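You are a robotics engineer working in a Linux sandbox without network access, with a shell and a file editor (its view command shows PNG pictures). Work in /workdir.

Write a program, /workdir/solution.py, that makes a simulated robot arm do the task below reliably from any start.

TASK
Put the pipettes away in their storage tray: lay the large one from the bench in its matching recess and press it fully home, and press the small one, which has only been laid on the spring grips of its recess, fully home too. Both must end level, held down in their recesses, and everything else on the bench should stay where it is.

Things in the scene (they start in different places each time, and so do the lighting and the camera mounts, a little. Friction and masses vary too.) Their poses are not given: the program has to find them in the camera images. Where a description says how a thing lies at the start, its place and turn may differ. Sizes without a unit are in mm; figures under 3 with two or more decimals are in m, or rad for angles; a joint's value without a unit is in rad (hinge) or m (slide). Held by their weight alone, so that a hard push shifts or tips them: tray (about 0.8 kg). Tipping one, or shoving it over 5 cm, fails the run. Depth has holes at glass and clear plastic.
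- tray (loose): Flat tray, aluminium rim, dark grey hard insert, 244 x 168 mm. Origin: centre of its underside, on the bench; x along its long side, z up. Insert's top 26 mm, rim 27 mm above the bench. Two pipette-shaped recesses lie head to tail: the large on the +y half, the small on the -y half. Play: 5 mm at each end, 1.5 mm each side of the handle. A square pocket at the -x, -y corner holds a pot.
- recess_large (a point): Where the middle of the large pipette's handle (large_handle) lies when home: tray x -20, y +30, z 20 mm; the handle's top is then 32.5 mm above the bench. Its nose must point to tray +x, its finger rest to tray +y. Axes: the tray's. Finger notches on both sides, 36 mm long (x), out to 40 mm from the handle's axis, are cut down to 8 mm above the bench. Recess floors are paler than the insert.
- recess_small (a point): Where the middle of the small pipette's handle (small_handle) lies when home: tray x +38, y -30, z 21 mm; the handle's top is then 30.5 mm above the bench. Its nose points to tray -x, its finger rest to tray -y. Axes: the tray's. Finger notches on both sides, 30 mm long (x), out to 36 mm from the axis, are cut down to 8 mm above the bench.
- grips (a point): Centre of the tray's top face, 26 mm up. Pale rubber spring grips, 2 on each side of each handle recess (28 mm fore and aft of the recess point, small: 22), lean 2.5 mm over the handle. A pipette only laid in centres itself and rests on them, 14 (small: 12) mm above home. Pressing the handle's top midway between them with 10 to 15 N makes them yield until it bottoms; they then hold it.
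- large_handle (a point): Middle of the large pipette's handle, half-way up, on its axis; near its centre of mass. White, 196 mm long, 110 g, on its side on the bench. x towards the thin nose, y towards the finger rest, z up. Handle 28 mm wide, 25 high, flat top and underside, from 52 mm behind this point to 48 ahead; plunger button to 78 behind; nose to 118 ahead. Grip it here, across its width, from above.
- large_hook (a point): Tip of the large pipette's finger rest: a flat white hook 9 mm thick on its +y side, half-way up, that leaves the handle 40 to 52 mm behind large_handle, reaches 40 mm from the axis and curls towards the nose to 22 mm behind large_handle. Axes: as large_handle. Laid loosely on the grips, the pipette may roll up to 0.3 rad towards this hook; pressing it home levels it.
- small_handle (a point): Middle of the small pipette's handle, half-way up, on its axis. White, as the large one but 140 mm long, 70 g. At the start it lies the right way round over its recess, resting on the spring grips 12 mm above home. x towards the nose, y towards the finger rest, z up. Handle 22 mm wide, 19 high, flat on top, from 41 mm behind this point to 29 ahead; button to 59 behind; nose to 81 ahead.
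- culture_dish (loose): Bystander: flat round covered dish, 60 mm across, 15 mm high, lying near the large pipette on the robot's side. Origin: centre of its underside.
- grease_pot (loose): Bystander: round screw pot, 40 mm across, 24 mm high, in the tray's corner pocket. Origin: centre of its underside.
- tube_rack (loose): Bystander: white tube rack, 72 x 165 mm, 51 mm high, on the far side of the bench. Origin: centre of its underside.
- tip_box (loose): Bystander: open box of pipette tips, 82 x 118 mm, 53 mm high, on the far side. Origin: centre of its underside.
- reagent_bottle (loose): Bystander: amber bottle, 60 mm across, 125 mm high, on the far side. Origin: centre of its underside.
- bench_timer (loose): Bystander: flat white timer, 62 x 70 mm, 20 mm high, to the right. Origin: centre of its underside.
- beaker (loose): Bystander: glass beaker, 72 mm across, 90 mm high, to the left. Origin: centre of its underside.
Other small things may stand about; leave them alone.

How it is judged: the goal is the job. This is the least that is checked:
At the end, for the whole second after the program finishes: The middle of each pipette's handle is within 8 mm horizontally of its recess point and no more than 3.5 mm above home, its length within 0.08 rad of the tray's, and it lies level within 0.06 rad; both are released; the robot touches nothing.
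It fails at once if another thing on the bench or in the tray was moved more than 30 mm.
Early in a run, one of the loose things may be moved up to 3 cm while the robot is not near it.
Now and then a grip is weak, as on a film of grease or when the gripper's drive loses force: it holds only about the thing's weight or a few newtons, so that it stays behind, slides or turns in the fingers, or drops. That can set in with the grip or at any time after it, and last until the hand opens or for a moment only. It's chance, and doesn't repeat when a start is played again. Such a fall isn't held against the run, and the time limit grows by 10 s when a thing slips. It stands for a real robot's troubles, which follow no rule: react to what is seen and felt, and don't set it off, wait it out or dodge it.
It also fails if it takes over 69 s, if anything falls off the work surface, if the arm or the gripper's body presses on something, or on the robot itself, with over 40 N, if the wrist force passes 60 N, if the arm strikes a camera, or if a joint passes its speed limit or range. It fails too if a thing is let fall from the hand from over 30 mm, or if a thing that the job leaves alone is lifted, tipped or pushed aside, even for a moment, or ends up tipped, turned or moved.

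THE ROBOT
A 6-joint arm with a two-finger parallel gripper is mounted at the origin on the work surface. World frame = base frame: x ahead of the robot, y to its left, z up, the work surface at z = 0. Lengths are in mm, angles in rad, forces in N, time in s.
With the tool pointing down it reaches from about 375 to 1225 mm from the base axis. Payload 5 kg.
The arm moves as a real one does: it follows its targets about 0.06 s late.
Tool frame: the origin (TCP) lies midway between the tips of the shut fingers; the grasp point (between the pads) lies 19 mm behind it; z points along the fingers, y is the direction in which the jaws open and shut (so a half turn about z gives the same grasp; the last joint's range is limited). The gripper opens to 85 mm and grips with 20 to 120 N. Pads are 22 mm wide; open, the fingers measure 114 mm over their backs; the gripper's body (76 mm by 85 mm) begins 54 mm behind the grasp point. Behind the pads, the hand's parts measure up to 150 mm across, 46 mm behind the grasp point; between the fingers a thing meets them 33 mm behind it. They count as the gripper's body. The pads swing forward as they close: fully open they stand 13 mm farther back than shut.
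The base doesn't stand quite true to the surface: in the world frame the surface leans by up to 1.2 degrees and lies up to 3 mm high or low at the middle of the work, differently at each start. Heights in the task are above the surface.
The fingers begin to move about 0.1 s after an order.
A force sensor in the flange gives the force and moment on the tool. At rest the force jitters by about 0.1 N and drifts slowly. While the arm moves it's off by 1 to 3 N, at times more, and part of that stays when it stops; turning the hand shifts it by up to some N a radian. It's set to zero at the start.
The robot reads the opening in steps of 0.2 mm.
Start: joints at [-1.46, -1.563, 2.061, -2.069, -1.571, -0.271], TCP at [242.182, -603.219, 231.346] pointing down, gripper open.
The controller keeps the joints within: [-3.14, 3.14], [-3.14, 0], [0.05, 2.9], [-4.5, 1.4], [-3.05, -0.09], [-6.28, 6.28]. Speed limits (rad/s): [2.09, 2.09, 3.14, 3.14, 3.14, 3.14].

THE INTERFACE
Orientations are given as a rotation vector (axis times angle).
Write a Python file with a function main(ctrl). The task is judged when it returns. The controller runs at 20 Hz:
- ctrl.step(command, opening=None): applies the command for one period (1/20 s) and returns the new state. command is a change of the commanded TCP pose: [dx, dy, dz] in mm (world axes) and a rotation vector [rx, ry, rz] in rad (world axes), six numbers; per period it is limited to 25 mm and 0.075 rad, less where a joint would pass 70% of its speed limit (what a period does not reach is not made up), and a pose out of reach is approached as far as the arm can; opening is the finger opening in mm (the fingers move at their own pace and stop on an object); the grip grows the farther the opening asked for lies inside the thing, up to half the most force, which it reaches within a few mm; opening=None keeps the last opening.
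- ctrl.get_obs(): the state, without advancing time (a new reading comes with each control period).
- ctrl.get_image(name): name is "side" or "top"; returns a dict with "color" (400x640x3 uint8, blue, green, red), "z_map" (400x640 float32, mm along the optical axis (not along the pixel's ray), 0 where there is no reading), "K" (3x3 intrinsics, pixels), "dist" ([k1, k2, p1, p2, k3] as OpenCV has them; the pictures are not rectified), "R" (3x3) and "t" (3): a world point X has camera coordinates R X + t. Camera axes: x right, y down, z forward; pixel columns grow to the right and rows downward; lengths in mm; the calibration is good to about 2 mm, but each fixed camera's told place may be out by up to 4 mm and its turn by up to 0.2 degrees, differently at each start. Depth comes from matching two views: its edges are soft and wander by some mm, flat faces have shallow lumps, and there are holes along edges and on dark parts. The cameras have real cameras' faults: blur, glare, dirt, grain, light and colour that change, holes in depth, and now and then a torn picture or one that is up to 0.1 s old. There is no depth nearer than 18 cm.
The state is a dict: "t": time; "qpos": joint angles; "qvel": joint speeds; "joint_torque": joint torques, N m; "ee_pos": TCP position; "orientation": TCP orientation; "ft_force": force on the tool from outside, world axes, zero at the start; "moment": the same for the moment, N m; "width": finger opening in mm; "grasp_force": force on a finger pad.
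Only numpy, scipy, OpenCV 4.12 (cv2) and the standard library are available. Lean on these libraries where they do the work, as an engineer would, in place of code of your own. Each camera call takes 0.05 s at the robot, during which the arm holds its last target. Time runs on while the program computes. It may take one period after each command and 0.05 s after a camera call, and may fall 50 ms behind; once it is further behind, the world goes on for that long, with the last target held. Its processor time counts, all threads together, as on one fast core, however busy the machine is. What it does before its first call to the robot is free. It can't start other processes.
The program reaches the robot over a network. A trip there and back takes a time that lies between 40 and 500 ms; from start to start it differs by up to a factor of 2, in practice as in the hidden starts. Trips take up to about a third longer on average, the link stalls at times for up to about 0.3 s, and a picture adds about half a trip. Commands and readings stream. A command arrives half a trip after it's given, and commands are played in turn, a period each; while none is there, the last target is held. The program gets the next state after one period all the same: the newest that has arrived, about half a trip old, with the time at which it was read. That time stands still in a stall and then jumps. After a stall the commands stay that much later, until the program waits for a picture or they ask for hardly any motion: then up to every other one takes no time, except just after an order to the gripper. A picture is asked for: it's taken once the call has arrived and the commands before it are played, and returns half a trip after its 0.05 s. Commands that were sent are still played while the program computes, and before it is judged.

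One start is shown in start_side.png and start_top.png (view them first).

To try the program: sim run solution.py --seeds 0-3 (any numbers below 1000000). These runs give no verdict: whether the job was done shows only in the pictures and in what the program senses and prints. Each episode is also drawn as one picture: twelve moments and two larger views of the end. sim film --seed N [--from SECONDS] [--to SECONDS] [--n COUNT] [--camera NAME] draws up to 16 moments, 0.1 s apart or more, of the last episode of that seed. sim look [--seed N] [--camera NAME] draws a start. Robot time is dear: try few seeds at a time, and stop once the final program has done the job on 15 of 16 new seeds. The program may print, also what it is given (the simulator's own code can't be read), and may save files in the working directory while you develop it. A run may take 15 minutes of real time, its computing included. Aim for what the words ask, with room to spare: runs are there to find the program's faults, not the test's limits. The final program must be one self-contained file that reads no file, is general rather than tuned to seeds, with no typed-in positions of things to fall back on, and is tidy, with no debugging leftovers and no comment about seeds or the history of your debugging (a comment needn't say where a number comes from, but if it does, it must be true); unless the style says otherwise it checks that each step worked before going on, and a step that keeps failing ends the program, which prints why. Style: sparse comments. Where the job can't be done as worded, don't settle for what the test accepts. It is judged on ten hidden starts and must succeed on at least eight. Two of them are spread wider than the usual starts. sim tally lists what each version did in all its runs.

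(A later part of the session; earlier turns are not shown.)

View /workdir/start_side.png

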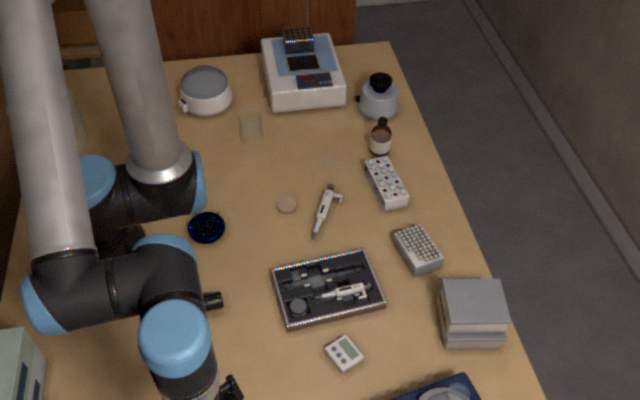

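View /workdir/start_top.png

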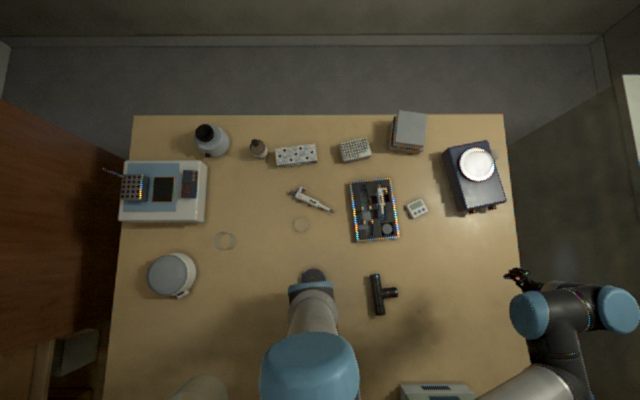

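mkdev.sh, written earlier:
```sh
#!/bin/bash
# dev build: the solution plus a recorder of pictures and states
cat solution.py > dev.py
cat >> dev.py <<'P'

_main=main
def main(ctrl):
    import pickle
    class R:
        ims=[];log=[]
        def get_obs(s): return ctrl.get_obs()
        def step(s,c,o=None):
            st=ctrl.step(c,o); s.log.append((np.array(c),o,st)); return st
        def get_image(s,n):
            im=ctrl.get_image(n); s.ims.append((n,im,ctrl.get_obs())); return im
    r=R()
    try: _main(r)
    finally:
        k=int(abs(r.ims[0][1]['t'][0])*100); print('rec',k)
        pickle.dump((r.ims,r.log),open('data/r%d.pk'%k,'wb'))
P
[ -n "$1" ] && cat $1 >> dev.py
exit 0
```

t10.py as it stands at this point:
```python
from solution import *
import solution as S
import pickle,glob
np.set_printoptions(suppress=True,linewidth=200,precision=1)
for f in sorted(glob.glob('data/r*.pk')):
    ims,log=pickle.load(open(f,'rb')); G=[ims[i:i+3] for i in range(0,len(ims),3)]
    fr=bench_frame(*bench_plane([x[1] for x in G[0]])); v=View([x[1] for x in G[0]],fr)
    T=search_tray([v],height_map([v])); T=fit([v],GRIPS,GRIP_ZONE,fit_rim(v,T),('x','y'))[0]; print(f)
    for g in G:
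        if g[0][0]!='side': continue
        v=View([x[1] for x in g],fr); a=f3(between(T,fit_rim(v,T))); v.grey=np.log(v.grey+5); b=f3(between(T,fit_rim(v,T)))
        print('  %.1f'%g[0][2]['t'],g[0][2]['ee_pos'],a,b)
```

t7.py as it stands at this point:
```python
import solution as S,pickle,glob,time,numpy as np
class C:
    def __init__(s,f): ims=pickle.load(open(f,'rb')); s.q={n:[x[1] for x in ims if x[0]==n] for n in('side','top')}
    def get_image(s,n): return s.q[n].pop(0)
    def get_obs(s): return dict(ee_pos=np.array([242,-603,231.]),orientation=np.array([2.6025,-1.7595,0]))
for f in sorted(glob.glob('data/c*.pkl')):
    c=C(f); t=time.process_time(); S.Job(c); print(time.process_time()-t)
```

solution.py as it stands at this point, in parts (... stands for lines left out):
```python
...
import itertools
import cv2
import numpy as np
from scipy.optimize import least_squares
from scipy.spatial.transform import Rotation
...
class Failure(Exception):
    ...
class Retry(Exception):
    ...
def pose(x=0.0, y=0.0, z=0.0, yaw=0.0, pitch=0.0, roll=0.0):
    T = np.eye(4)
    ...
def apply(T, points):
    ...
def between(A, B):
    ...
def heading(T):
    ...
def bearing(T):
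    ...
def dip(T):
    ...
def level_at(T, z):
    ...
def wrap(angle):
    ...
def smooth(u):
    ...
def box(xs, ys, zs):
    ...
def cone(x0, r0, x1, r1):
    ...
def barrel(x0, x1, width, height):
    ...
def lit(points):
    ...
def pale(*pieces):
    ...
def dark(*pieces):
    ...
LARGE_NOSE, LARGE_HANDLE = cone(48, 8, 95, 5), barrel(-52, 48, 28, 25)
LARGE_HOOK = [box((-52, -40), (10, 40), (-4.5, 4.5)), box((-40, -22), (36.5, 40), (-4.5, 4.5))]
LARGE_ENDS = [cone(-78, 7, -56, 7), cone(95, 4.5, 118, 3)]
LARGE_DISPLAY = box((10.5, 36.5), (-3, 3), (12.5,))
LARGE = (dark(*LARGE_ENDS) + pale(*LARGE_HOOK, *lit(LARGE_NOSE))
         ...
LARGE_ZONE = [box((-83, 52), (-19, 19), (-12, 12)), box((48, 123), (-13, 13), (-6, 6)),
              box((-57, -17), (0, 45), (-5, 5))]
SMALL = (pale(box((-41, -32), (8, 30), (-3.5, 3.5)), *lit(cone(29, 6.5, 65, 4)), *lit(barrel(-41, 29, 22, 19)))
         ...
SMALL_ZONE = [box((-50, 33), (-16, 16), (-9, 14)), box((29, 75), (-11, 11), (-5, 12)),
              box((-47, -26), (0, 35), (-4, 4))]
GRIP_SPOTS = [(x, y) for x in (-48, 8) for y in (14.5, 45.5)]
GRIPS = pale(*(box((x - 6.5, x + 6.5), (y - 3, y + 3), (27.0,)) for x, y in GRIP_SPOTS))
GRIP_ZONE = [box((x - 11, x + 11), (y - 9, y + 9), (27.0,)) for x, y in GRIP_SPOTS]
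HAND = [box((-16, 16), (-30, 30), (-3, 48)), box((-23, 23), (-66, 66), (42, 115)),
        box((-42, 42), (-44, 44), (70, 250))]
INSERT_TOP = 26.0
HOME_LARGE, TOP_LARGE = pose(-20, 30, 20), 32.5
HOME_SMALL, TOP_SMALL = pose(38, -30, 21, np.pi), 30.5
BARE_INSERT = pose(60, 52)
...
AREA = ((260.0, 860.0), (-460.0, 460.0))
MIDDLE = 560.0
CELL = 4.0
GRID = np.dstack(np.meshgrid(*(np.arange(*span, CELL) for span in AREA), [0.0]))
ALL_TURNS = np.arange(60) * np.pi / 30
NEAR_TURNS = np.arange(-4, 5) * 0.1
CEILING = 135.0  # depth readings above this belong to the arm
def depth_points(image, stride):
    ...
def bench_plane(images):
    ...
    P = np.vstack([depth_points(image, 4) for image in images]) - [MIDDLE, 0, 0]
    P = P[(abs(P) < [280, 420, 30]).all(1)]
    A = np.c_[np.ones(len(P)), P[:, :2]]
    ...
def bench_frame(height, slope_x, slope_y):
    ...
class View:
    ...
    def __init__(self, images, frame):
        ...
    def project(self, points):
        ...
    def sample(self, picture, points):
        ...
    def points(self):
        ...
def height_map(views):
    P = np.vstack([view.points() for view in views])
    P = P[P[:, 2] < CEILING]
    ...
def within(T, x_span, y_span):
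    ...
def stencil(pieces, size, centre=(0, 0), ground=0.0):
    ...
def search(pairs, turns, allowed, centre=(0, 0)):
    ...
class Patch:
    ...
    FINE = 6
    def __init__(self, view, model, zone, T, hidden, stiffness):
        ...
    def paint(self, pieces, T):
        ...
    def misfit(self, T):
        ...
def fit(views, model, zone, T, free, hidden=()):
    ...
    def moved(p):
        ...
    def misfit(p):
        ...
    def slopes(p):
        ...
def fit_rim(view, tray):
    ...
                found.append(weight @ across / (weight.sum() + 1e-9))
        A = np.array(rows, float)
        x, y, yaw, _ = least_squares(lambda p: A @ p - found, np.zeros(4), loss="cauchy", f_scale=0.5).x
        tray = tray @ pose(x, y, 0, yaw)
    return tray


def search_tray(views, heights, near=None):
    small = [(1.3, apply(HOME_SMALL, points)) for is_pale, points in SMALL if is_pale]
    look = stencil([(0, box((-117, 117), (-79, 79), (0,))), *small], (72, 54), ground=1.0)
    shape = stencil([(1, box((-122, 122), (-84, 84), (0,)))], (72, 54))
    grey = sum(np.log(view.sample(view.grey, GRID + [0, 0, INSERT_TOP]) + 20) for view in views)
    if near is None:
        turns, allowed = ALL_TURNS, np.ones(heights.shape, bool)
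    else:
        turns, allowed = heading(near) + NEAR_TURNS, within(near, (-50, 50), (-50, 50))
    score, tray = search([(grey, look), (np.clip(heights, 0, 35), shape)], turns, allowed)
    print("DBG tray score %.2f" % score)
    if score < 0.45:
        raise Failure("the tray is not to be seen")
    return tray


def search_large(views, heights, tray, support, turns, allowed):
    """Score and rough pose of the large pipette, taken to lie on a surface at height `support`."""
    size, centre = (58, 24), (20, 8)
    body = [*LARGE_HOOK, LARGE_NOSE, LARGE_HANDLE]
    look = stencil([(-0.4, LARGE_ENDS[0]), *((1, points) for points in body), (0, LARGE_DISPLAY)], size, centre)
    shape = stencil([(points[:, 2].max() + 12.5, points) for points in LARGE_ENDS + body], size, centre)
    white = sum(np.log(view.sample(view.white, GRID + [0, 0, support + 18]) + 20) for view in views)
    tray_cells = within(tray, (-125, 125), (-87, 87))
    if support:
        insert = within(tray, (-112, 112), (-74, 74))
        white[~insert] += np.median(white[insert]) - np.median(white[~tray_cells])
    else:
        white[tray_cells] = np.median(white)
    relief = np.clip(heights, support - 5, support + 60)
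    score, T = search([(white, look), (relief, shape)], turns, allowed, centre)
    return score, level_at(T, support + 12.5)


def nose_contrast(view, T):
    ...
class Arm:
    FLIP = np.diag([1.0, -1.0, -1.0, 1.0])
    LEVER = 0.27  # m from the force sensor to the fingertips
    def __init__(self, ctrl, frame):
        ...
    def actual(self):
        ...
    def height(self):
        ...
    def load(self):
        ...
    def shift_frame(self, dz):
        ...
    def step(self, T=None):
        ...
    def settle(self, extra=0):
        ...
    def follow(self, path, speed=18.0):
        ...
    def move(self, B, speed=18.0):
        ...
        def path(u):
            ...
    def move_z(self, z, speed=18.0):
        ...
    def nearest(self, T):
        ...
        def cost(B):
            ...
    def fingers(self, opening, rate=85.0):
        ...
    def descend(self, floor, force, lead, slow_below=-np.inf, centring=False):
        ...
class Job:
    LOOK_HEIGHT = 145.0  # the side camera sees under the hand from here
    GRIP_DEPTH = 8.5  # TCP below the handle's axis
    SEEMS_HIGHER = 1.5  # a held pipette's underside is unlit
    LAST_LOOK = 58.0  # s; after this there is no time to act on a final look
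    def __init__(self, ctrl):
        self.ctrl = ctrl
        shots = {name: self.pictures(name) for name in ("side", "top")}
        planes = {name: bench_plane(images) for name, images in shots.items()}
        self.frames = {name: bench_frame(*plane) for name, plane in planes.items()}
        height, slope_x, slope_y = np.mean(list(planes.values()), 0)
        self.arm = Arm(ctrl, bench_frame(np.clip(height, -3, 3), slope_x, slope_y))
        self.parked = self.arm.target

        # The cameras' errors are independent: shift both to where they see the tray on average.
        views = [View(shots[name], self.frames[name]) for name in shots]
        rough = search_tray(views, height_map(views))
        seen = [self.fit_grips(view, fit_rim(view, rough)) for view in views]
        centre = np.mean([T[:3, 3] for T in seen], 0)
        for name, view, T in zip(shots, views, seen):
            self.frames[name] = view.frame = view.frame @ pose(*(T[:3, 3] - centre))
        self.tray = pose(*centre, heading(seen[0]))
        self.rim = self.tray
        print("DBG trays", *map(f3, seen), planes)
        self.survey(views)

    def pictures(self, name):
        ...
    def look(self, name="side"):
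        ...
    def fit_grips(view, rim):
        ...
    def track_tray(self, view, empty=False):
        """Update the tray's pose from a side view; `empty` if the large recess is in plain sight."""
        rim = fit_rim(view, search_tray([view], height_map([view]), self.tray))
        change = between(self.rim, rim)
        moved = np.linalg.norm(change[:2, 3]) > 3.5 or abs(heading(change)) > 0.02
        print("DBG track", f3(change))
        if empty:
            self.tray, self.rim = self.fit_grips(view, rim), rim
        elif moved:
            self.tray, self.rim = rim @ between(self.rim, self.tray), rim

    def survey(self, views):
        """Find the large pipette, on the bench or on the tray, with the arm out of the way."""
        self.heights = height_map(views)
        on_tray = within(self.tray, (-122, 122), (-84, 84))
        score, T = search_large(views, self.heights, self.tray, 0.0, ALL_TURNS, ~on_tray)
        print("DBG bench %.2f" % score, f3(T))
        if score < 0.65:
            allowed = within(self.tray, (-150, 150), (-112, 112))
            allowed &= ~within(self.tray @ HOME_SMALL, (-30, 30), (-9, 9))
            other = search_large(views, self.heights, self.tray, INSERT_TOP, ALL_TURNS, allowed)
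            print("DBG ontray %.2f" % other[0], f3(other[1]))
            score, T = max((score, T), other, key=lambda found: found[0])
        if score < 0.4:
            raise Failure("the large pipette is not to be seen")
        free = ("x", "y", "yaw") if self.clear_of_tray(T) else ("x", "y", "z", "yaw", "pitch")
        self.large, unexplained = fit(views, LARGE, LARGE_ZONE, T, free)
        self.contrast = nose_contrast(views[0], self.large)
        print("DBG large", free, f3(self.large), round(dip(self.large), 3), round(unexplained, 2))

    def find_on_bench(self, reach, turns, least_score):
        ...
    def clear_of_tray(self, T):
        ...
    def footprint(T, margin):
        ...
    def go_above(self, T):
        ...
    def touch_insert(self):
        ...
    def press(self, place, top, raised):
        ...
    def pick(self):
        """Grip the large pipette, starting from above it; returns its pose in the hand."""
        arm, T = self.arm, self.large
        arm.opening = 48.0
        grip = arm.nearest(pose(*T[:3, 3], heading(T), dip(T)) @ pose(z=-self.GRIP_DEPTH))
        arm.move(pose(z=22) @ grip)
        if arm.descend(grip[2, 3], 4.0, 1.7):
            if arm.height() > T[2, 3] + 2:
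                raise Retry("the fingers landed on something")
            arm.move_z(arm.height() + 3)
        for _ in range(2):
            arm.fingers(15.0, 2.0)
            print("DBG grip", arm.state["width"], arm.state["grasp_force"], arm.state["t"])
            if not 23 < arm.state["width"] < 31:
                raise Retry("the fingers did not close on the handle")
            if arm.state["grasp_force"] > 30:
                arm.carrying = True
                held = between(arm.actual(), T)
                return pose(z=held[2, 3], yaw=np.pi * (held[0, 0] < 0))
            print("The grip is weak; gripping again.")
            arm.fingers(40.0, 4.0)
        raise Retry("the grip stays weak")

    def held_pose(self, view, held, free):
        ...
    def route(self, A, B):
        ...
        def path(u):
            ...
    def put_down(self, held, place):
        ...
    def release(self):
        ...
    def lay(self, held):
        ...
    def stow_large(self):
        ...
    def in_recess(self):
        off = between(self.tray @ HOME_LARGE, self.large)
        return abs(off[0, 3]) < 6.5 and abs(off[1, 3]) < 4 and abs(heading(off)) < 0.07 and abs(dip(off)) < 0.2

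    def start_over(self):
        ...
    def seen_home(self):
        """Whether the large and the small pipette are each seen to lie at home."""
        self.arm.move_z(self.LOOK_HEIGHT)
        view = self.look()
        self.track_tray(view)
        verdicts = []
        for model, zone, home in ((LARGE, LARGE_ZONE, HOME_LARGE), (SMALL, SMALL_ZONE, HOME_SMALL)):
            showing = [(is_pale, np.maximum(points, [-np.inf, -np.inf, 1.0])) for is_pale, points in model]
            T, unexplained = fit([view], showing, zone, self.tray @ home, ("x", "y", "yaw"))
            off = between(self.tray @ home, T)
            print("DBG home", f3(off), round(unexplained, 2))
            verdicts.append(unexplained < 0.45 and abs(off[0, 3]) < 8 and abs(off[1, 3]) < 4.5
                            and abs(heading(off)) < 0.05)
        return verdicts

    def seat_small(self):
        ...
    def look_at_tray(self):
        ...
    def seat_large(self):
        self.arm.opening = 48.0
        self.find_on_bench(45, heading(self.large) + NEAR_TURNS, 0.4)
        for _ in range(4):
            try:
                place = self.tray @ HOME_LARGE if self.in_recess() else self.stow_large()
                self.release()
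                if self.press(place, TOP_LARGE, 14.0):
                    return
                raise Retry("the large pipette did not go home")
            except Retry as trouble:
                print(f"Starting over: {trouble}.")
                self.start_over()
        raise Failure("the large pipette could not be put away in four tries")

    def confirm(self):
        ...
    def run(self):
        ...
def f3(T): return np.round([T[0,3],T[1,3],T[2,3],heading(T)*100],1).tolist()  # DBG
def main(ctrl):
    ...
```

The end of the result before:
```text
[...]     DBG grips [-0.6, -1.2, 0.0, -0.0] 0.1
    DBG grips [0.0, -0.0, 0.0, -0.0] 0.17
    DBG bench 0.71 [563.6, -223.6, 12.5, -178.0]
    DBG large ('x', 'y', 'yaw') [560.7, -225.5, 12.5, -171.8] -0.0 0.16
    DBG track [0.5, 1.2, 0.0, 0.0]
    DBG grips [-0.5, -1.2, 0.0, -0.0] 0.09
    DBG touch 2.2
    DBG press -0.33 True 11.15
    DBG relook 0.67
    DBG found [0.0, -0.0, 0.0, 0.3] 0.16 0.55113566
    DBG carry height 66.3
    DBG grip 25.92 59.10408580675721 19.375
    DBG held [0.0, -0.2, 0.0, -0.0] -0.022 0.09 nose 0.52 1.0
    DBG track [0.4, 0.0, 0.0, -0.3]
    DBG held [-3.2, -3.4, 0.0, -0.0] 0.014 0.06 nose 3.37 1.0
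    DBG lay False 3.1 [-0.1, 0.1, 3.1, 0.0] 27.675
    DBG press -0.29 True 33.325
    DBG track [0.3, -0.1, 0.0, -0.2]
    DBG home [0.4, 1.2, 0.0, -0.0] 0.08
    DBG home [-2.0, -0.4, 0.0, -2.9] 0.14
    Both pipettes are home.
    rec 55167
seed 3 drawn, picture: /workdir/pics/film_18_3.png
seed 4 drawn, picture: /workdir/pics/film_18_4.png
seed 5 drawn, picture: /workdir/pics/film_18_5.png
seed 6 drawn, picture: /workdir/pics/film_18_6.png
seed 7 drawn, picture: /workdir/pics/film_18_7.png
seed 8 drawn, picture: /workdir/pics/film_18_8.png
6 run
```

```bash
cd /workdir; sed -i 's/and abs(heading(off)) < 0.05)/and abs(heading(off)) < 0.08)/' solution.py
cat > inj.py <<'E'

_step=Arm.step; _J={}
_init=Job.__init__
def init(s,ctrl):
    _init(s,ctrl); _J['j']=s; _J['k']=int(abs(ctrl.ims[0][1]['t'][0])*100); _J['mode']=MODES[_J['k']]; _J['n']=0; print('MODE',_J['mode'])
    if _J['mode']=='stale':
        s.large=pose(20,-20)@s.large; s.tray=pose(-20,20)@s.tray; s.rim=s.tray
Job.__init__=init
def step(s,T=None):
    j=_J.get('j'); m=_J.get('mode')
    if j and isinstance(m,float) and s.carrying and _J['n']<5:
        d=np.linalg.norm((j.tray@HOME_LARGE)[:2,3]-s.target[:2,3])
        if d<m or _J['n']:
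            _J['n']+=1; o=s.opening; s.opening=34.
            try: return _step(s,T)
            finally: s.opening=o
    return _step(s,T)
Arm.step=step
_hp=Job.held_pose
def hp(s,v,h,free):
    T=_hp(s,v,h,free)
    if _J['mode']=='block' and 'x' in free and _J['n']<2 and T is not None:
        _J['n']+=1; return T@pose(y=10)
    if _J['mode']=='stale' and 'x' not in free:
        D=pose(20,15); s.tray=D@s.tray; s.rim=D@s.rim
    return T
Job.held_pose=hp
MODES={54156:200.,53087:70.,53823:35.,54570:1.,52678:'block',55167:'stale'}
E
./mkdev.sh inj.py; sim run dev.py --seeds 3-8 | grep -v -e "tray score" -e "DBG trays" -e grips
```

```text
seed 3: ran (54.62 s, 2.49 s of it while the program computed)
  peaks (forces smoothed over 0.04 s; joint_speed as a share of its limit): {'wrist_N': 26.43, 'joint_speed': 0.54}
  printed:
    DBG bench 0.79 [590.9, 101.4, 12.5, -188.5]
    DBG large ('x', 'y', 'yaw') [592.7, 101.9, 12.5, -191.8] -0.0 0.12
    MODE 200.0
    DBG track [0.7, -0.4, 0.0, 0.0]
    DBG touch 0.6
    DBG press -0.43 True 12.3
    DBG relook 0.79
    DBG found [-0.6, 0.2, 0.0, -0.1] 0.13 0.9017674
    DBG carry height 54.0
    DBG grip 25.92 59.01605227030814 20.6833
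    DBG held [0.0, 2.9, 0.0, 0.0] -0.015 0.08 nose 1.08 1.0
    Starting over: the pipette slipped out of the fingers.
    DBG track [-1.1, -0.1, 0.0, -0.2]
    DBG bench 0.74 [590.0, 1.1, 12.5, -146.6]
    DBG large ('x', 'y', 'yaw') [591.4, -3.7, 12.5, -142.9] -0.0 0.14
    DBG carry height 54.0
    DBG grip 25.92 58.934382470324636 36.7167
    DBG held [-0.0, -0.2, 0.0, -0.0] -0.020 0.08 nose 0.86 1.0
    DBG track [-1.2, -0.2, 0.0, -0.2]
    DBG held [-1.0, -2.1, 0.0, 0.0] 0.009 0.07 nose 8.87 1.0
    DBG lay False 3.1 [0.0, 0.6, 3.1, 0.0] 45.1583
    DBG press -0.23 True 51.1583
    DBG track [-1.0, -0.1, 0.0, -0.2]
    DBG home [-0.1, 0.2, 0.0, -0.1] 0.09
    DBG home [-0.0, 0.2, 0.0, -2.1] 0.15
    Both pipettes are home.
    rec 54156
seed 4: ran (51.38 s, 2.86 s of it while the program computed)
  peaks (forces smoothed over 0.04 s; joint_speed as a share of its limit): {'wrist_N': 21.82, 'joint_speed': 0.4}
  printed:
    DBG bench 0.80 [659.8, -64.8, 12.5, -167.6]
    DBG large ('x', 'y', 'yaw') [658.3, -66.1, 12.5, -168.9] -0.0 0.14
    MODE 70.0
    DBG track [-0.1, 1.1, 0.0, 0.1]
    DBG touch 2.6
    DBG press -0.29 True 11.4417
    DBG relook 0.77
    DBG found [-1.1, 0.2, 0.0, -0.1] 0.15 0.86125493
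    DBG carry height 62.3
    DBG grip 25.92 59.39885102212429 18.5167
    DBG held [-0.0, -2.6, 0.0, 0.0] -0.031 0.09 nose 0.85 1.0
    Starting over: the pipette slipped out of the fingers.
    DBG track [0.3, 0.3, 0.0, -0.5]
    DBG bench 0.59 [650.0, 454.0, 12.5, 314.2]
    DBG ontray 0.82 [567.2, 222.7, 38.5, -31.4]
    DBG large ('x', 'y', 'z', 'yaw', 'pitch') [568.5, 222.8, 40.2, -27.4] 0.007 0.08
    DBG carry height 74.7
    DBG grip 25.92 58.39766069580607 35.975
    DBG held [0.0, -3.9, 0.0, 0.0] -0.023 0.05 nose 4.97 1.0
    DBG track [0.4, 0.5, 0.0, -0.7]
    DBG held [1.3, -2.6, 0.0, 0.0] -0.009 0.05 nose 4.01 1.0
    DBG lay False 3.0 [-0.1, 1.1, 3.0, -0.0] 42.7917
    DBG press -0.32 True 48.1417
    DBG track [-2.1, -2.0, 0.0, -0.1]
    DBG home [0.0, 1.7, 0.0, -0.2] 0.07
    DBG home [-1.0, -0.7, 0.0, -2.1] 0.12
    Both pipettes are home.
    rec 53087
seed 5: ran (60.89 s, 5.23 s of it while the program computed)
  peaks (forces smoothed over 0.04 s; joint_speed as a share of its limit): {'wrist_N': 19.27, 'joint_speed': 0.54}
  printed:
    DBG bench 0.77 [439.4, 274.8, 12.5, -199.0]
    DBG large ('x', 'y', 'yaw') [439.7, 270.5, 12.5, -199.7] -0.0 0.14
    MODE 35.0
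    DBG track [0.5, -1.5, 0.0, 0.1]
    DBG touch 0.8
    DBG press -0.09 True 11.4083
    DBG relook 0.74
    DBG found [1.9, -0.2, 0.0, -1.7] 0.17 0.5618198
    DBG carry height 54.0
    DBG grip 25.92 58.76951923593879 19.8167
    DBG held [0.0, -1.2, 0.0, 0.0] -0.017 0.07 nose 0.46 1.0
    Starting over: the pipette slipped out of the fingers.
    DBG track [0.0, 0.3, 0.0, -0.6]
    DBG bench 0.58 [650.1, 455.1, 12.5, 303.7]
    DBG ontray 0.71 [565.2, -158.5, 38.5, -20.9]
    DBG large ('x', 'y', 'z', 'yaw', 'pitch') [572.0, -156.9, 20.3, -16.6] 0.003 0.11
    DBG carry height 77.7
    Starting over: the fingers landed on something.
    DBG track [0.1, 0.3, 0.0, -0.6]
    DBG bench 0.63 [650.1, 455.1, 12.5, 303.7]
    DBG ontray 0.71 [565.0, -159.3, 38.5, -31.4]
    DBG large ('x', 'y', 'z', 'yaw', 'pitch') [572.0, -157.1, 20.4, -16.4] 0.005 0.12
    DBG carry height 77.8
    Starting over: the fingers landed on something.
    DBG track [0.0, 0.3, 0.0, -0.6]
    DBG bench 0.59 [614.0, 454.0, 12.5, 0.0]
    DBG ontray 0.69 [565.2, -158.5, 38.5, -20.9]
    DBG large ('x', 'y', 'z', 'yaw', 'pitch') [572.0, -157.0, 20.4, -16.5] 0.004 0.11
    DBG carry height 79.3
    Starting over: the fingers landed on something.
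    DBG track [0.0, 0.3, 0.0, -0.6]
    DBG bench 0.56 [650.0, 454.0, 12.5, 314.2]
    DBG ontray 0.71 [565.2, -158.5, 38.5, -20.9]
    DBG large ('x', 'y', 'z', 'yaw', 'pitch') [572.0, -156.9, 20.1, -16.6] 0.003 0.11
    Stopped: the large pipette could not be put away in four tries.
    rec 53823
seed 6: ran (41.97 s, 2.89 s of it while the program computed)
  peaks (forces smoothed over 0.04 s; joint_speed as a share of its limit): {'wrist_N': 27.59, 'joint_speed': 0.42}
  printed:
    DBG bench 0.71 [518.0, -82.0, 12.5, -157.1]
    DBG large ('x', 'y', 'yaw') [515.4, -83.7, 12.5, -157.6] -0.0 0.17
    MODE 1.0
    DBG track [0.5, -0.3, 0.0, -0.3]
    DBG touch -0.3
    DBG press -0.23 True 12.2333
    DBG relook 0.66
    DBG found [0.1, -0.2, 0.0, -0.1] 0.21 1.2644398
    DBG carry height 61.4
    DBG grip 25.92 58.65287186577916 19.9917
    DBG held [-0.0, -1.6, 0.0, 0.0] -0.058 0.08 nose 0.61 1.0
    DBG track [-2.2, -0.6, 0.0, 0.2]
    DBG held [-0.4, -21.7, 0.0, -0.0] 0.091 0.08 nose 2.95 1.0
    Starting over: the pipette slipped out of the fingers.
    DBG track [0.4, -0.5, 0.0, -0.0]
    DBG bench 0.63 [542.0, 454.0, 12.5, 0.0]
    DBG ontray 0.70 [398.6, 212.2, 38.5, -20.9]
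    DBG large ('x', 'y', 'z', 'yaw', 'pitch') [401.3, 212.9, 29.8, -9.2] 0.094 0.09
    DBG press -0.09 True 38.6583
    DBG track [-1.0, 0.4, 0.0, 0.2]
    DBG home [-0.4, 0.1, 0.0, 1.0] 0.07
    DBG home [0.6, -0.3, 0.0, -0.8] 0.13
    Both pipettes are home.
    rec 54570
seed 7: ran (61.72 s, 2.34 s of it while the program computed)
  peaks (forces smoothed over 0.04 s; joint_speed as a share of its limit): {'wrist_N': 27.4, 'joint_speed': 0.44}
  printed:
    DBG bench 0.81 [544.1, 182.1, 12.5, -83.8]
    DBG large ('x', 'y', 'yaw') [545.7, 182.3, 12.5, -81.3] -0.0 0.12
    MODE block
    DBG track [1.0, -0.3, 0.0, -0.0]
    DBG touch -0.3
    DBG press -0.17 True 12.0167
    DBG relook 0.79
    DBG found [0.1, 2.0, 0.0, -1.5] 0.11 0.68259096
    DBG carry height 54.0
    DBG grip 25.92 58.846680857241154 20.4583
    DBG held [0.0, -1.2, 0.0, 0.0] 0.023 0.04 nose 0.65 1.0
    DBG track [-0.6, 0.3, 0.0, -0.1]
    DBG held [-0.4, -1.1, 0.0, 0.0] -0.002 0.05 nose 3.06 1.0
    DBG lay True 20.9 [0.4, -0.2, 20.9, 0.0] 25.675
    DBG track [-0.6, 0.5, 0.0, -0.2]
    DBG held [-0.2, -0.6, 0.0, -0.0] -0.009 0.05 nose 3.33 1.0
    DBG lay True 19.7 [0.2, -0.1, 19.7, 0.0] 28.1333
    Starting over: the pipette did not sit right in the fingers.
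    DBG relook 0.80
    DBG found [0.1, 0.2, -0.7, -0.2] 0.11 0.71813107
    DBG carry height 54.0
    DBG grip 25.92 58.83355854079127 46.2167
    DBG held [-0.0, -0.5, 0.0, -0.0] 0.031 0.04 nose 0.66 1.0
    DBG track [-0.5, 0.3, 0.0, -0.2]
    DBG held [-0.5, -1.1, 0.0, 0.0] -0.005 0.05 nose 3.09 1.0
    DBG lay False 3.2 [-0.0, 0.8, 3.2, -0.0] 54.375
    DBG press -0.07 True 60.025
    Both bottomed at the right height; no time is left for a last look.
    Both pipettes are home.
    rec 52678
seed 8: ran (37.41 s, 1.72 s of it while the program computed)
  peaks (forces smoothed over 0.04 s; joint_speed as a share of its limit): {'wrist_N': 24.09, 'joint_speed': 0.4}
  printed:
    DBG bench 0.71 [563.6, -223.6, 12.5, -178.0]
    DBG large ('x', 'y', 'yaw') [560.7, -225.5, 12.5, -171.8] -0.0 0.16
    MODE stale
    DBG track [16.1, -22.4, 0.0, 0.1]
    DBG touch 2.2
    DBG press -0.33 True 11.7833
    DBG relook 0.66
    DBG found [-17.7, -22.7, 0.0, 0.0] 0.16 0.5451567
    DBG carry height 66.3
    DBG grip 25.92 59.118456076830626 19.7
    DBG held [0.0, 0.2, 0.0, 0.0] -0.003 0.08 nose 0.51 1.0
    DBG track [-22.3, -10.4, 0.0, -0.2]
    DBG held [-2.1, -2.1, -0.0, 0.0] 0.020 0.12 nose 2.08 1.0
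    DBG lay False 3.1 [-0.1, 1.2, 3.1, -0.0] 28.4667
    DBG press -0.33 True 34.2167
    DBG track [1.5, -1.8, 0.0, -0.0]
    DBG home [0.7, 0.8, 0.0, 0.6] 0.08
    DBG home [-1.8, -0.1, 0.0, -2.7] 0.14
    Both pipettes are home.
    rec 55167
seed 3 drawn, picture: /workdir/pics/film_24_3.png
seed 4 drawn, picture: /workdir/pics/film_24_4.png
seed 5 drawn, picture: /workdir/pics/film_24_5.png
seed 6 drawn, picture: /workdir/pics/film_24_6.png
seed 7 drawn, picture: /workdir/pics/film_24_7.png
seed 8 drawn, picture: /workdir/pics/film_24_8.png
6 run
```

View /workdir/pics/film_24_5.png

```bash
cd /workdir; sim tally
```

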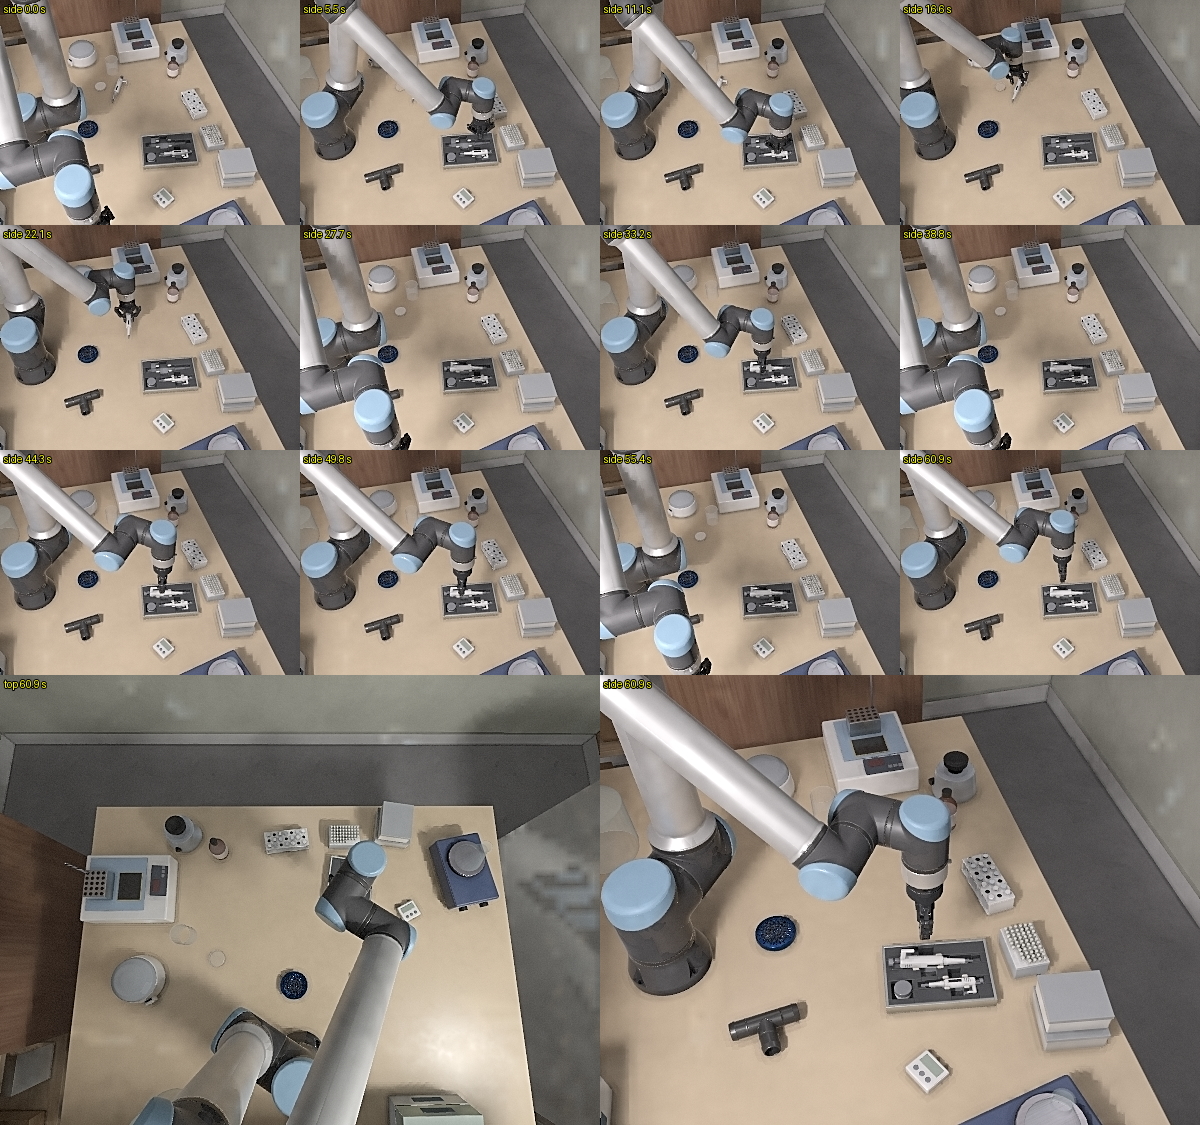

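```text
version 1, cap.py: 6 runs, on seeds 0-5; peak wrist force 0 N, highest fall 0 mm, largest shift of a thing to be left alone 0 mm
version 2, exp1.py: 2 runs, on seeds 0-1; peak wrist force 41 N, highest fall 0 mm, largest shift of a thing to be left alone 3 mm
version 3, dev.py: 4 runs, on seeds 2-5; peak wrist force 26 N, highest fall 1 mm, largest shift of a thing to be left alone 0 mm
version 4, dev.py: 6 runs, on seeds 3-8; peak wrist force 26 N, highest fall 1 mm, largest shift of a thing to be left alone 0 mm
version 5, dev.py: 6 runs, on seeds 3-8; peak wrist force 28 N, highest fall 27 mm, largest shift of a thing to be left alone 1 mm
The program as it stands hasn't run.
```

```bash
cd /workdir; python3 - <<'E'
s=open('solution.py').read()
def rep(a,b):
    global s
    assert s.count(a)==1,a
    s=s.replace(a,b)
def span(a,b,new):
    global s
    i=s.index(a); j=s.index(b,i); s=s[:i]+new+s[j:]
rep('''    score, tray = search([(grey, look), (np.clip(heights, 0, 35), shape)], turns, allowed)
    print("DBG tray score %.2f" % score)
    if score < 0.45:
        raise Failure("the tray is not to be seen")
    return tray
''','''    return search([(grey, look), (np.clip(heights, 0, 35), shape)], turns, allowed)
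''')
rep('''def search_tray(views, heights, near=None):
''','''def search_tray(views, heights, near=None):
    """Score and rough pose of the tray."""
''')
rep('''        rough = search_tray(views, height_map(views))
''','''        score, rough = search_tray(views, height_map(views))
        print("DBG tray score %.2f" % score)
        if score < 0.45:
            raise Failure("the tray is not to be seen")
''')
rep('''        rim = fit_rim(view, search_tray([view], height_map([view]), self.tray))
''','''        score, rough = search_tray([view], height_map([view]), self.tray)
        if score < 0.45:
            print("The tray is hard to see; keeping its last pose.")
            return
        rim = fit_rim(view, rough)
''')
rep('print("DBG track", f3(change))','print("DBG track %.2f" % score, f3(change))')
rep('''    score, T = search([(white, look), (relief, shape)], turns, allowed, centre)
''','''    low = cv2.dilate(heights, np.ones((7, 7), np.uint8)) < support + 45
    inside = within(pose(), *((lo + 40, hi - 40) for lo, hi in AREA))
    score, T = search([(white, look), (relief, shape)], turns, allowed & low & inside, centre)
''')
rep("return abs(off[0, 3]) < 6.5 and abs(off[1, 3]) < 4 and abs(heading(off)) < 0.07 and abs(dip(off)) < 0.2",
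    "return abs(off[0, 3]) < 11 and abs(off[1, 3]) < 5 and abs(heading(off)) < 0.08 and abs(dip(off)) < 0.25")
span("        for _ in range(4):\n            try:","            except Retry",'''        just_pressed = False
        for _ in range(4):
            try:
                if self.in_recess() and not just_pressed:
                    place = self.tray @ HOME_LARGE
                else:
                    just_pressed = False
                    place = self.stow_large()
                    self.release()
                if self.press(place, TOP_LARGE, 14.0):
                    return
                just_pressed = True
                raise Retry("the large pipette did not go home")
''')
rep("        arm.opening = 48.0\n        grip","        arm.opening = 48.0 if self.clear_of_tray(T) else 41.0\n        grip")
open('solution.py','w').write(s)
E
cat > t11.py <<'E'
from solution import *
import pickle,glob
for f in sorted(glob.glob('data/r*.pk'))+sorted(glob.glob('data/c*.pkl')):
    d=pickle.load(open(f,'rb'))
    if f.endswith('pk'):
        ims=d[0]; L=[dict(x[1],z_map=None if x[1]['z_map'] is None else x[1]['z_map']/10.) for x in ims]
        sets=[i for i in range(0,len(ims)-5,3) if ims[i+3][0]=='top']
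    else: L=[x[1] for x in d[0:6:2]+d[1:6:2]]; sets=[0]
    fr=[bench_frame(*bench_plane(L[k:k+3])) for k in(0,3)]
    for i in sets[:2]:
        V=[View(L[i:i+3],fr[0]),View(L[i+3:i+6],fr[1])]; H=height_map(V); st,T=search_tray(V,H); T=fit_rim(V[0],T)
        s2,_=search([(np.clip(H,0,35),stencil([(1, box((-122, 122), (-84, 84), (0,)))], (72, 54)))],ALL_TURNS,~within(T,(-100,100),(-100,100)))
        out=~within(T,(-122,122),(-84,84))
        s,P=search_large(V,H,T,0.,ALL_TURNS,out); b,Q=search_large(V,H,T,0.,ALL_TURNS,out&~within(level_at(P,0),(-90,110),(-40,50)))
        o,O=search_large(V,H,T,26.,ALL_TURNS,within(T,(-150,150),(-112,112))&~within(T@HOME_SMALL,(-30,30),(-9,9)))
        print(f,i,'tray %.2f  bench %.2f'%(st,s),f3(P),'next %.2f'%b,f3(Q),'ontray %.2f'%o,f3(between(T,O)))
E
OMP_NUM_THREADS=1 python3 t11.py
```

```text
data/r52678.pk 0 tray 0.82  bench 0.81 [544.1, 182.1, 12.5, -83.8] next 0.49 [805.5, 23.9, 12.5, 199.0] ontray 0.53 [66.0, 62.8, 38.5, 301.9]
data/r53087.pk 0 tray 0.84  bench 0.80 [659.8, -64.8, 12.5, -167.6] next 0.47 [795.9, 71.0, 12.5, -146.6] ontray 0.61 [25.8, -38.5, 38.5, 8.2]
data/r53087.pk 15 tray 0.73  bench 0.46 [809.3, 96.6, 12.5, -146.6] next 0.41 [740.6, 184.5, 12.5, -199.0] ontray 0.81 [-2.8, -3.5, 38.5, -2.0]
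data/r53823.pk 0 tray 0.84  bench 0.77 [437.7, 271.2, 12.5, -199.0] next 0.51 [792.9, 22.7, 12.5, 199.0] ontray 0.55 [67.0, -32.1, 38.5, -310.1]
data/r53823.pk 15 tray 0.82  bench 0.46 [778.0, 110.0, 12.5, 314.2] next 0.37 [326.8, 288.0, 12.5, -230.4] ontray 0.61 [36.5, -20.5, 38.5, 308.2]
data/r54156.pk 0 tray 0.82  bench 0.79 [590.9, 101.4, 12.5, -188.5] next 0.47 [524.7, -406.9, 12.5, -230.4] ontray 0.56 [29.5, -38.0, 38.5, 15.1]
data/r54156.pk 15 tray 0.81  bench 0.74 [590.0, 1.1, 12.5, -146.6] next 0.46 [524.7, -406.9, 12.5, -230.4] ontray 0.49 [-81.7, -24.7, 38.5, 140.9]
data/r54570.pk 0 tray 0.85  bench 0.71 [518.0, -82.0, 12.5, -157.1] next 0.44 [620.7, 167.4, 12.5, 125.7] ontray 0.56 [63.7, 62.1, 38.5, -12.1]
data/r54570.pk 18 tray 0.79  bench 0.36 [623.3, -346.7, 12.5, -20.9] next 0.34 [593.6, -234.8, 12.5, 303.7] ontray 0.60 [26.3, -21.2, 38.5, 302.0]
data/r55167.pk 0 tray 0.83  bench 0.71 [563.6, -223.6, 12.5, -178.0] next 0.41 [701.9, -391.0, 12.5, 146.6] ontray 0.60 [57.8, 63.9, 38.5, 11.2]
data/c0_54156.pkl 0 tray 0.82  bench 0.78 [590.9, 101.4, 12.5, -188.5] next 0.46 [524.7, -406.9, 12.5, -230.4] ontray 0.56 [29.4, -38.1, 38.5, 15.1]
data/c1_56497.pkl 0 tray 0.84  bench 0.65 [492.4, -264.2, 12.5, -251.3] next 0.49 [814.0, 6.0, 12.5, 157.1] ontray 0.62 [58.1, 61.5, 38.5, 311.3]
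data/c2_54484.pkl 0 tray 0.80  bench 0.72 [591.5, 101.9, 12.5, -146.6] next 0.44 [382.0, 262.0, 12.5, -157.1] ontray 0.52 [63.4, -19.4, 38.5, -303.6]
data/c3_55417.pkl 0 tray 0.84  bench 0.82 [461.4, -43.0, 12.5, -83.8] next 0.52 [791.3, 26.3, 12.5, 199.0] ontray 0.59 [40.5, -37.7, 38.5, 13.0]
data/c4_53087.pkl 0 tray 0.83  bench 0.80 [659.8, -64.8, 12.5, -167.6] next 0.46 [799.8, 71.5, 12.5, -146.6] ontray 0.58 [25.8, -38.5, 38.5, 8.1]
data/c5_53823.pkl 0 tray 0.84  bench 0.78 [437.7, 271.2, 12.5, -199.0] next 0.52 [794.9, 28.0, 12.5, 199.0] ontray 0.57 [67.0, -32.2, 38.5, -310.2]
```

```bash
cd /workdir; python3 - <<'E'
s=open('solution.py').read()
def rep(a,b):
    global s
    assert s.count(a)==1,a
    s=s.replace(a,b)
def span(a,b,new):
    global s
    i=s.index(a); j=s.index(b,i); s=s[:i]+new+s[j:]
span('    white = sum(np.log(view.sample(view.white','    relief =','''    plane = GRID + [0, 0, support + 14]
    white = sum(np.log(view.sample(view.white, plane) + 20) for view in views)
    tray_cells = within(tray, (-125, 125), (-87, 87))
    if support:
        insert = within(tray, (-112, 112), (-74, 74))
        ground = np.median(white[insert])
        white[~insert] += ground - np.median(white[~tray_cells])
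        white[within(tray @ HOME_SMALL, (-48, 72), (-14, 22))] = ground
    else:
        white[tray_cells] = np.median(white)
''')
open('solution.py','w').write(s)
E
cat >> t11.py <<'E'
        if i: 
            cv2.imwrite('pics/d_%s.png'%f[6:11],cv2.resize(np.hstack([np.clip(H*3,0,255),V[0].sample(V[0].white,GRID+[0,0,40]),V[1].sample(V[1].white,GRID+[0,0,40])]),None,fx=3,fy=3).astype(np.uint8))
E
OMP_NUM_THREADS=1 python3 t11.py
```

View /workdir/pics/d_53823.png

```text
data/r52678.pk 0 tray 0.82  bench 0.83 [544.1, 182.1, 12.5, -83.8] next 0.50 [805.5, 23.9, 12.5, 199.0] ontray 0.50 [60.2, 61.7, 38.5, -1.8]
data/r53087.pk 0 tray 0.84  bench 0.81 [659.8, -64.8, 12.5, -167.6] next 0.48 [806.4, 39.8, 12.5, 125.7] ontray 0.53 [59.2, 67.2, 38.5, 311.8]
data/r53087.pk 15 tray 0.73  bench 0.46 [810.1, 51.1, 12.5, 136.1] next 0.40 [740.6, 184.5, 12.5, -199.0] ontray 0.85 [-2.8, -3.5, 38.5, -2.0]
data/r53823.pk 0 tray 0.84  bench 0.78 [439.4, 274.8, 12.5, -199.0] next 0.52 [792.9, 22.7, 12.5, 199.0] ontray 0.43 [-85.5, -22.2, 38.5, 161.1]
data/r53823.pk 15 tray 0.82  bench 0.46 [782.0, 110.0, 12.5, 314.2] next 0.38 [323.8, 290.7, 12.5, -230.4] ontray 0.46 [-22.2, 41.4, 38.5, 35.9]
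data/r54156.pk 0 tray 0.82  bench 0.79 [595.9, 104.0, 12.5, -188.5] next 0.47 [524.7, -406.9, 12.5, -230.4] ontray 0.49 [-75.7, -22.8, 38.5, 119.8]
data/r54156.pk 15 tray 0.81  bench 0.75 [590.0, 1.1, 12.5, -146.6] next 0.46 [524.7, -406.9, 12.5, -230.4] ontray 0.48 [-81.7, -24.7, 38.5, 140.9]
data/r54570.pk 0 tray 0.85  bench 0.71 [518.0, -82.0, 12.5, -157.1] next 0.44 [620.7, 167.4, 12.5, 125.7] ontray 0.52 [66.1, 63.1, 38.5, -22.6]
data/r54570.pk 18 tray 0.79  bench 0.36 [623.3, -346.7, 12.5, -20.9] next 0.34 [323.1, -151.4, 12.5, 199.0] ontray 0.49 [74.4, -23.0, 38.5, 144.9]
data/r55167.pk 0 tray 0.83  bench 0.71 [563.6, -223.6, 12.5, -178.0] next 0.41 [498.1, -416.8, 12.5, 52.4] ontray 0.58 [57.8, 63.9, 38.5, 11.2]
data/c0_54156.pkl 0 tray 0.82  bench 0.79 [592.1, 105.2, 12.5, -188.5] next 0.46 [524.7, -406.9, 12.5, -230.4] ontray 0.45 [69.6, 64.6, 38.5, 308.3]
data/c1_56497.pkl 0 tray 0.84  bench 0.64 [492.4, -264.2, 12.5, -251.3] next 0.49 [816.2, 7.3, 12.5, 146.6] ontray 0.59 [58.1, 61.5, 38.5, 311.3]
data/c2_54484.pkl 0 tray 0.80  bench 0.74 [591.5, 101.9, 12.5, -146.6] next 0.44 [382.0, 262.0, 12.5, -157.1] ontray 0.44 [-77.6, -25.0, 38.5, 125.7]
data/c3_55417.pkl 0 tray 0.84  bench 0.83 [458.8, -40.0, 12.5, -83.8] next 0.52 [792.9, 22.7, 12.5, 199.0] ontray 0.48 [-89.6, -15.8, 38.5, 180.5]
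data/c4_53087.pkl 0 tray 0.83  bench 0.81 [659.8, -64.8, 12.5, -167.6] next 0.47 [799.8, 71.5, 12.5, -146.6] ontray 0.52 [59.3, 67.2, 38.5, 311.8]
data/c5_53823.pkl 0 tray 0.84  bench 0.79 [439.4, 274.8, 12.5, -199.0] next 0.53 [794.9, 28.0, 12.5, 199.0] ontray 0.44 [-85.5, -22.3, 38.5, 161.1]
```

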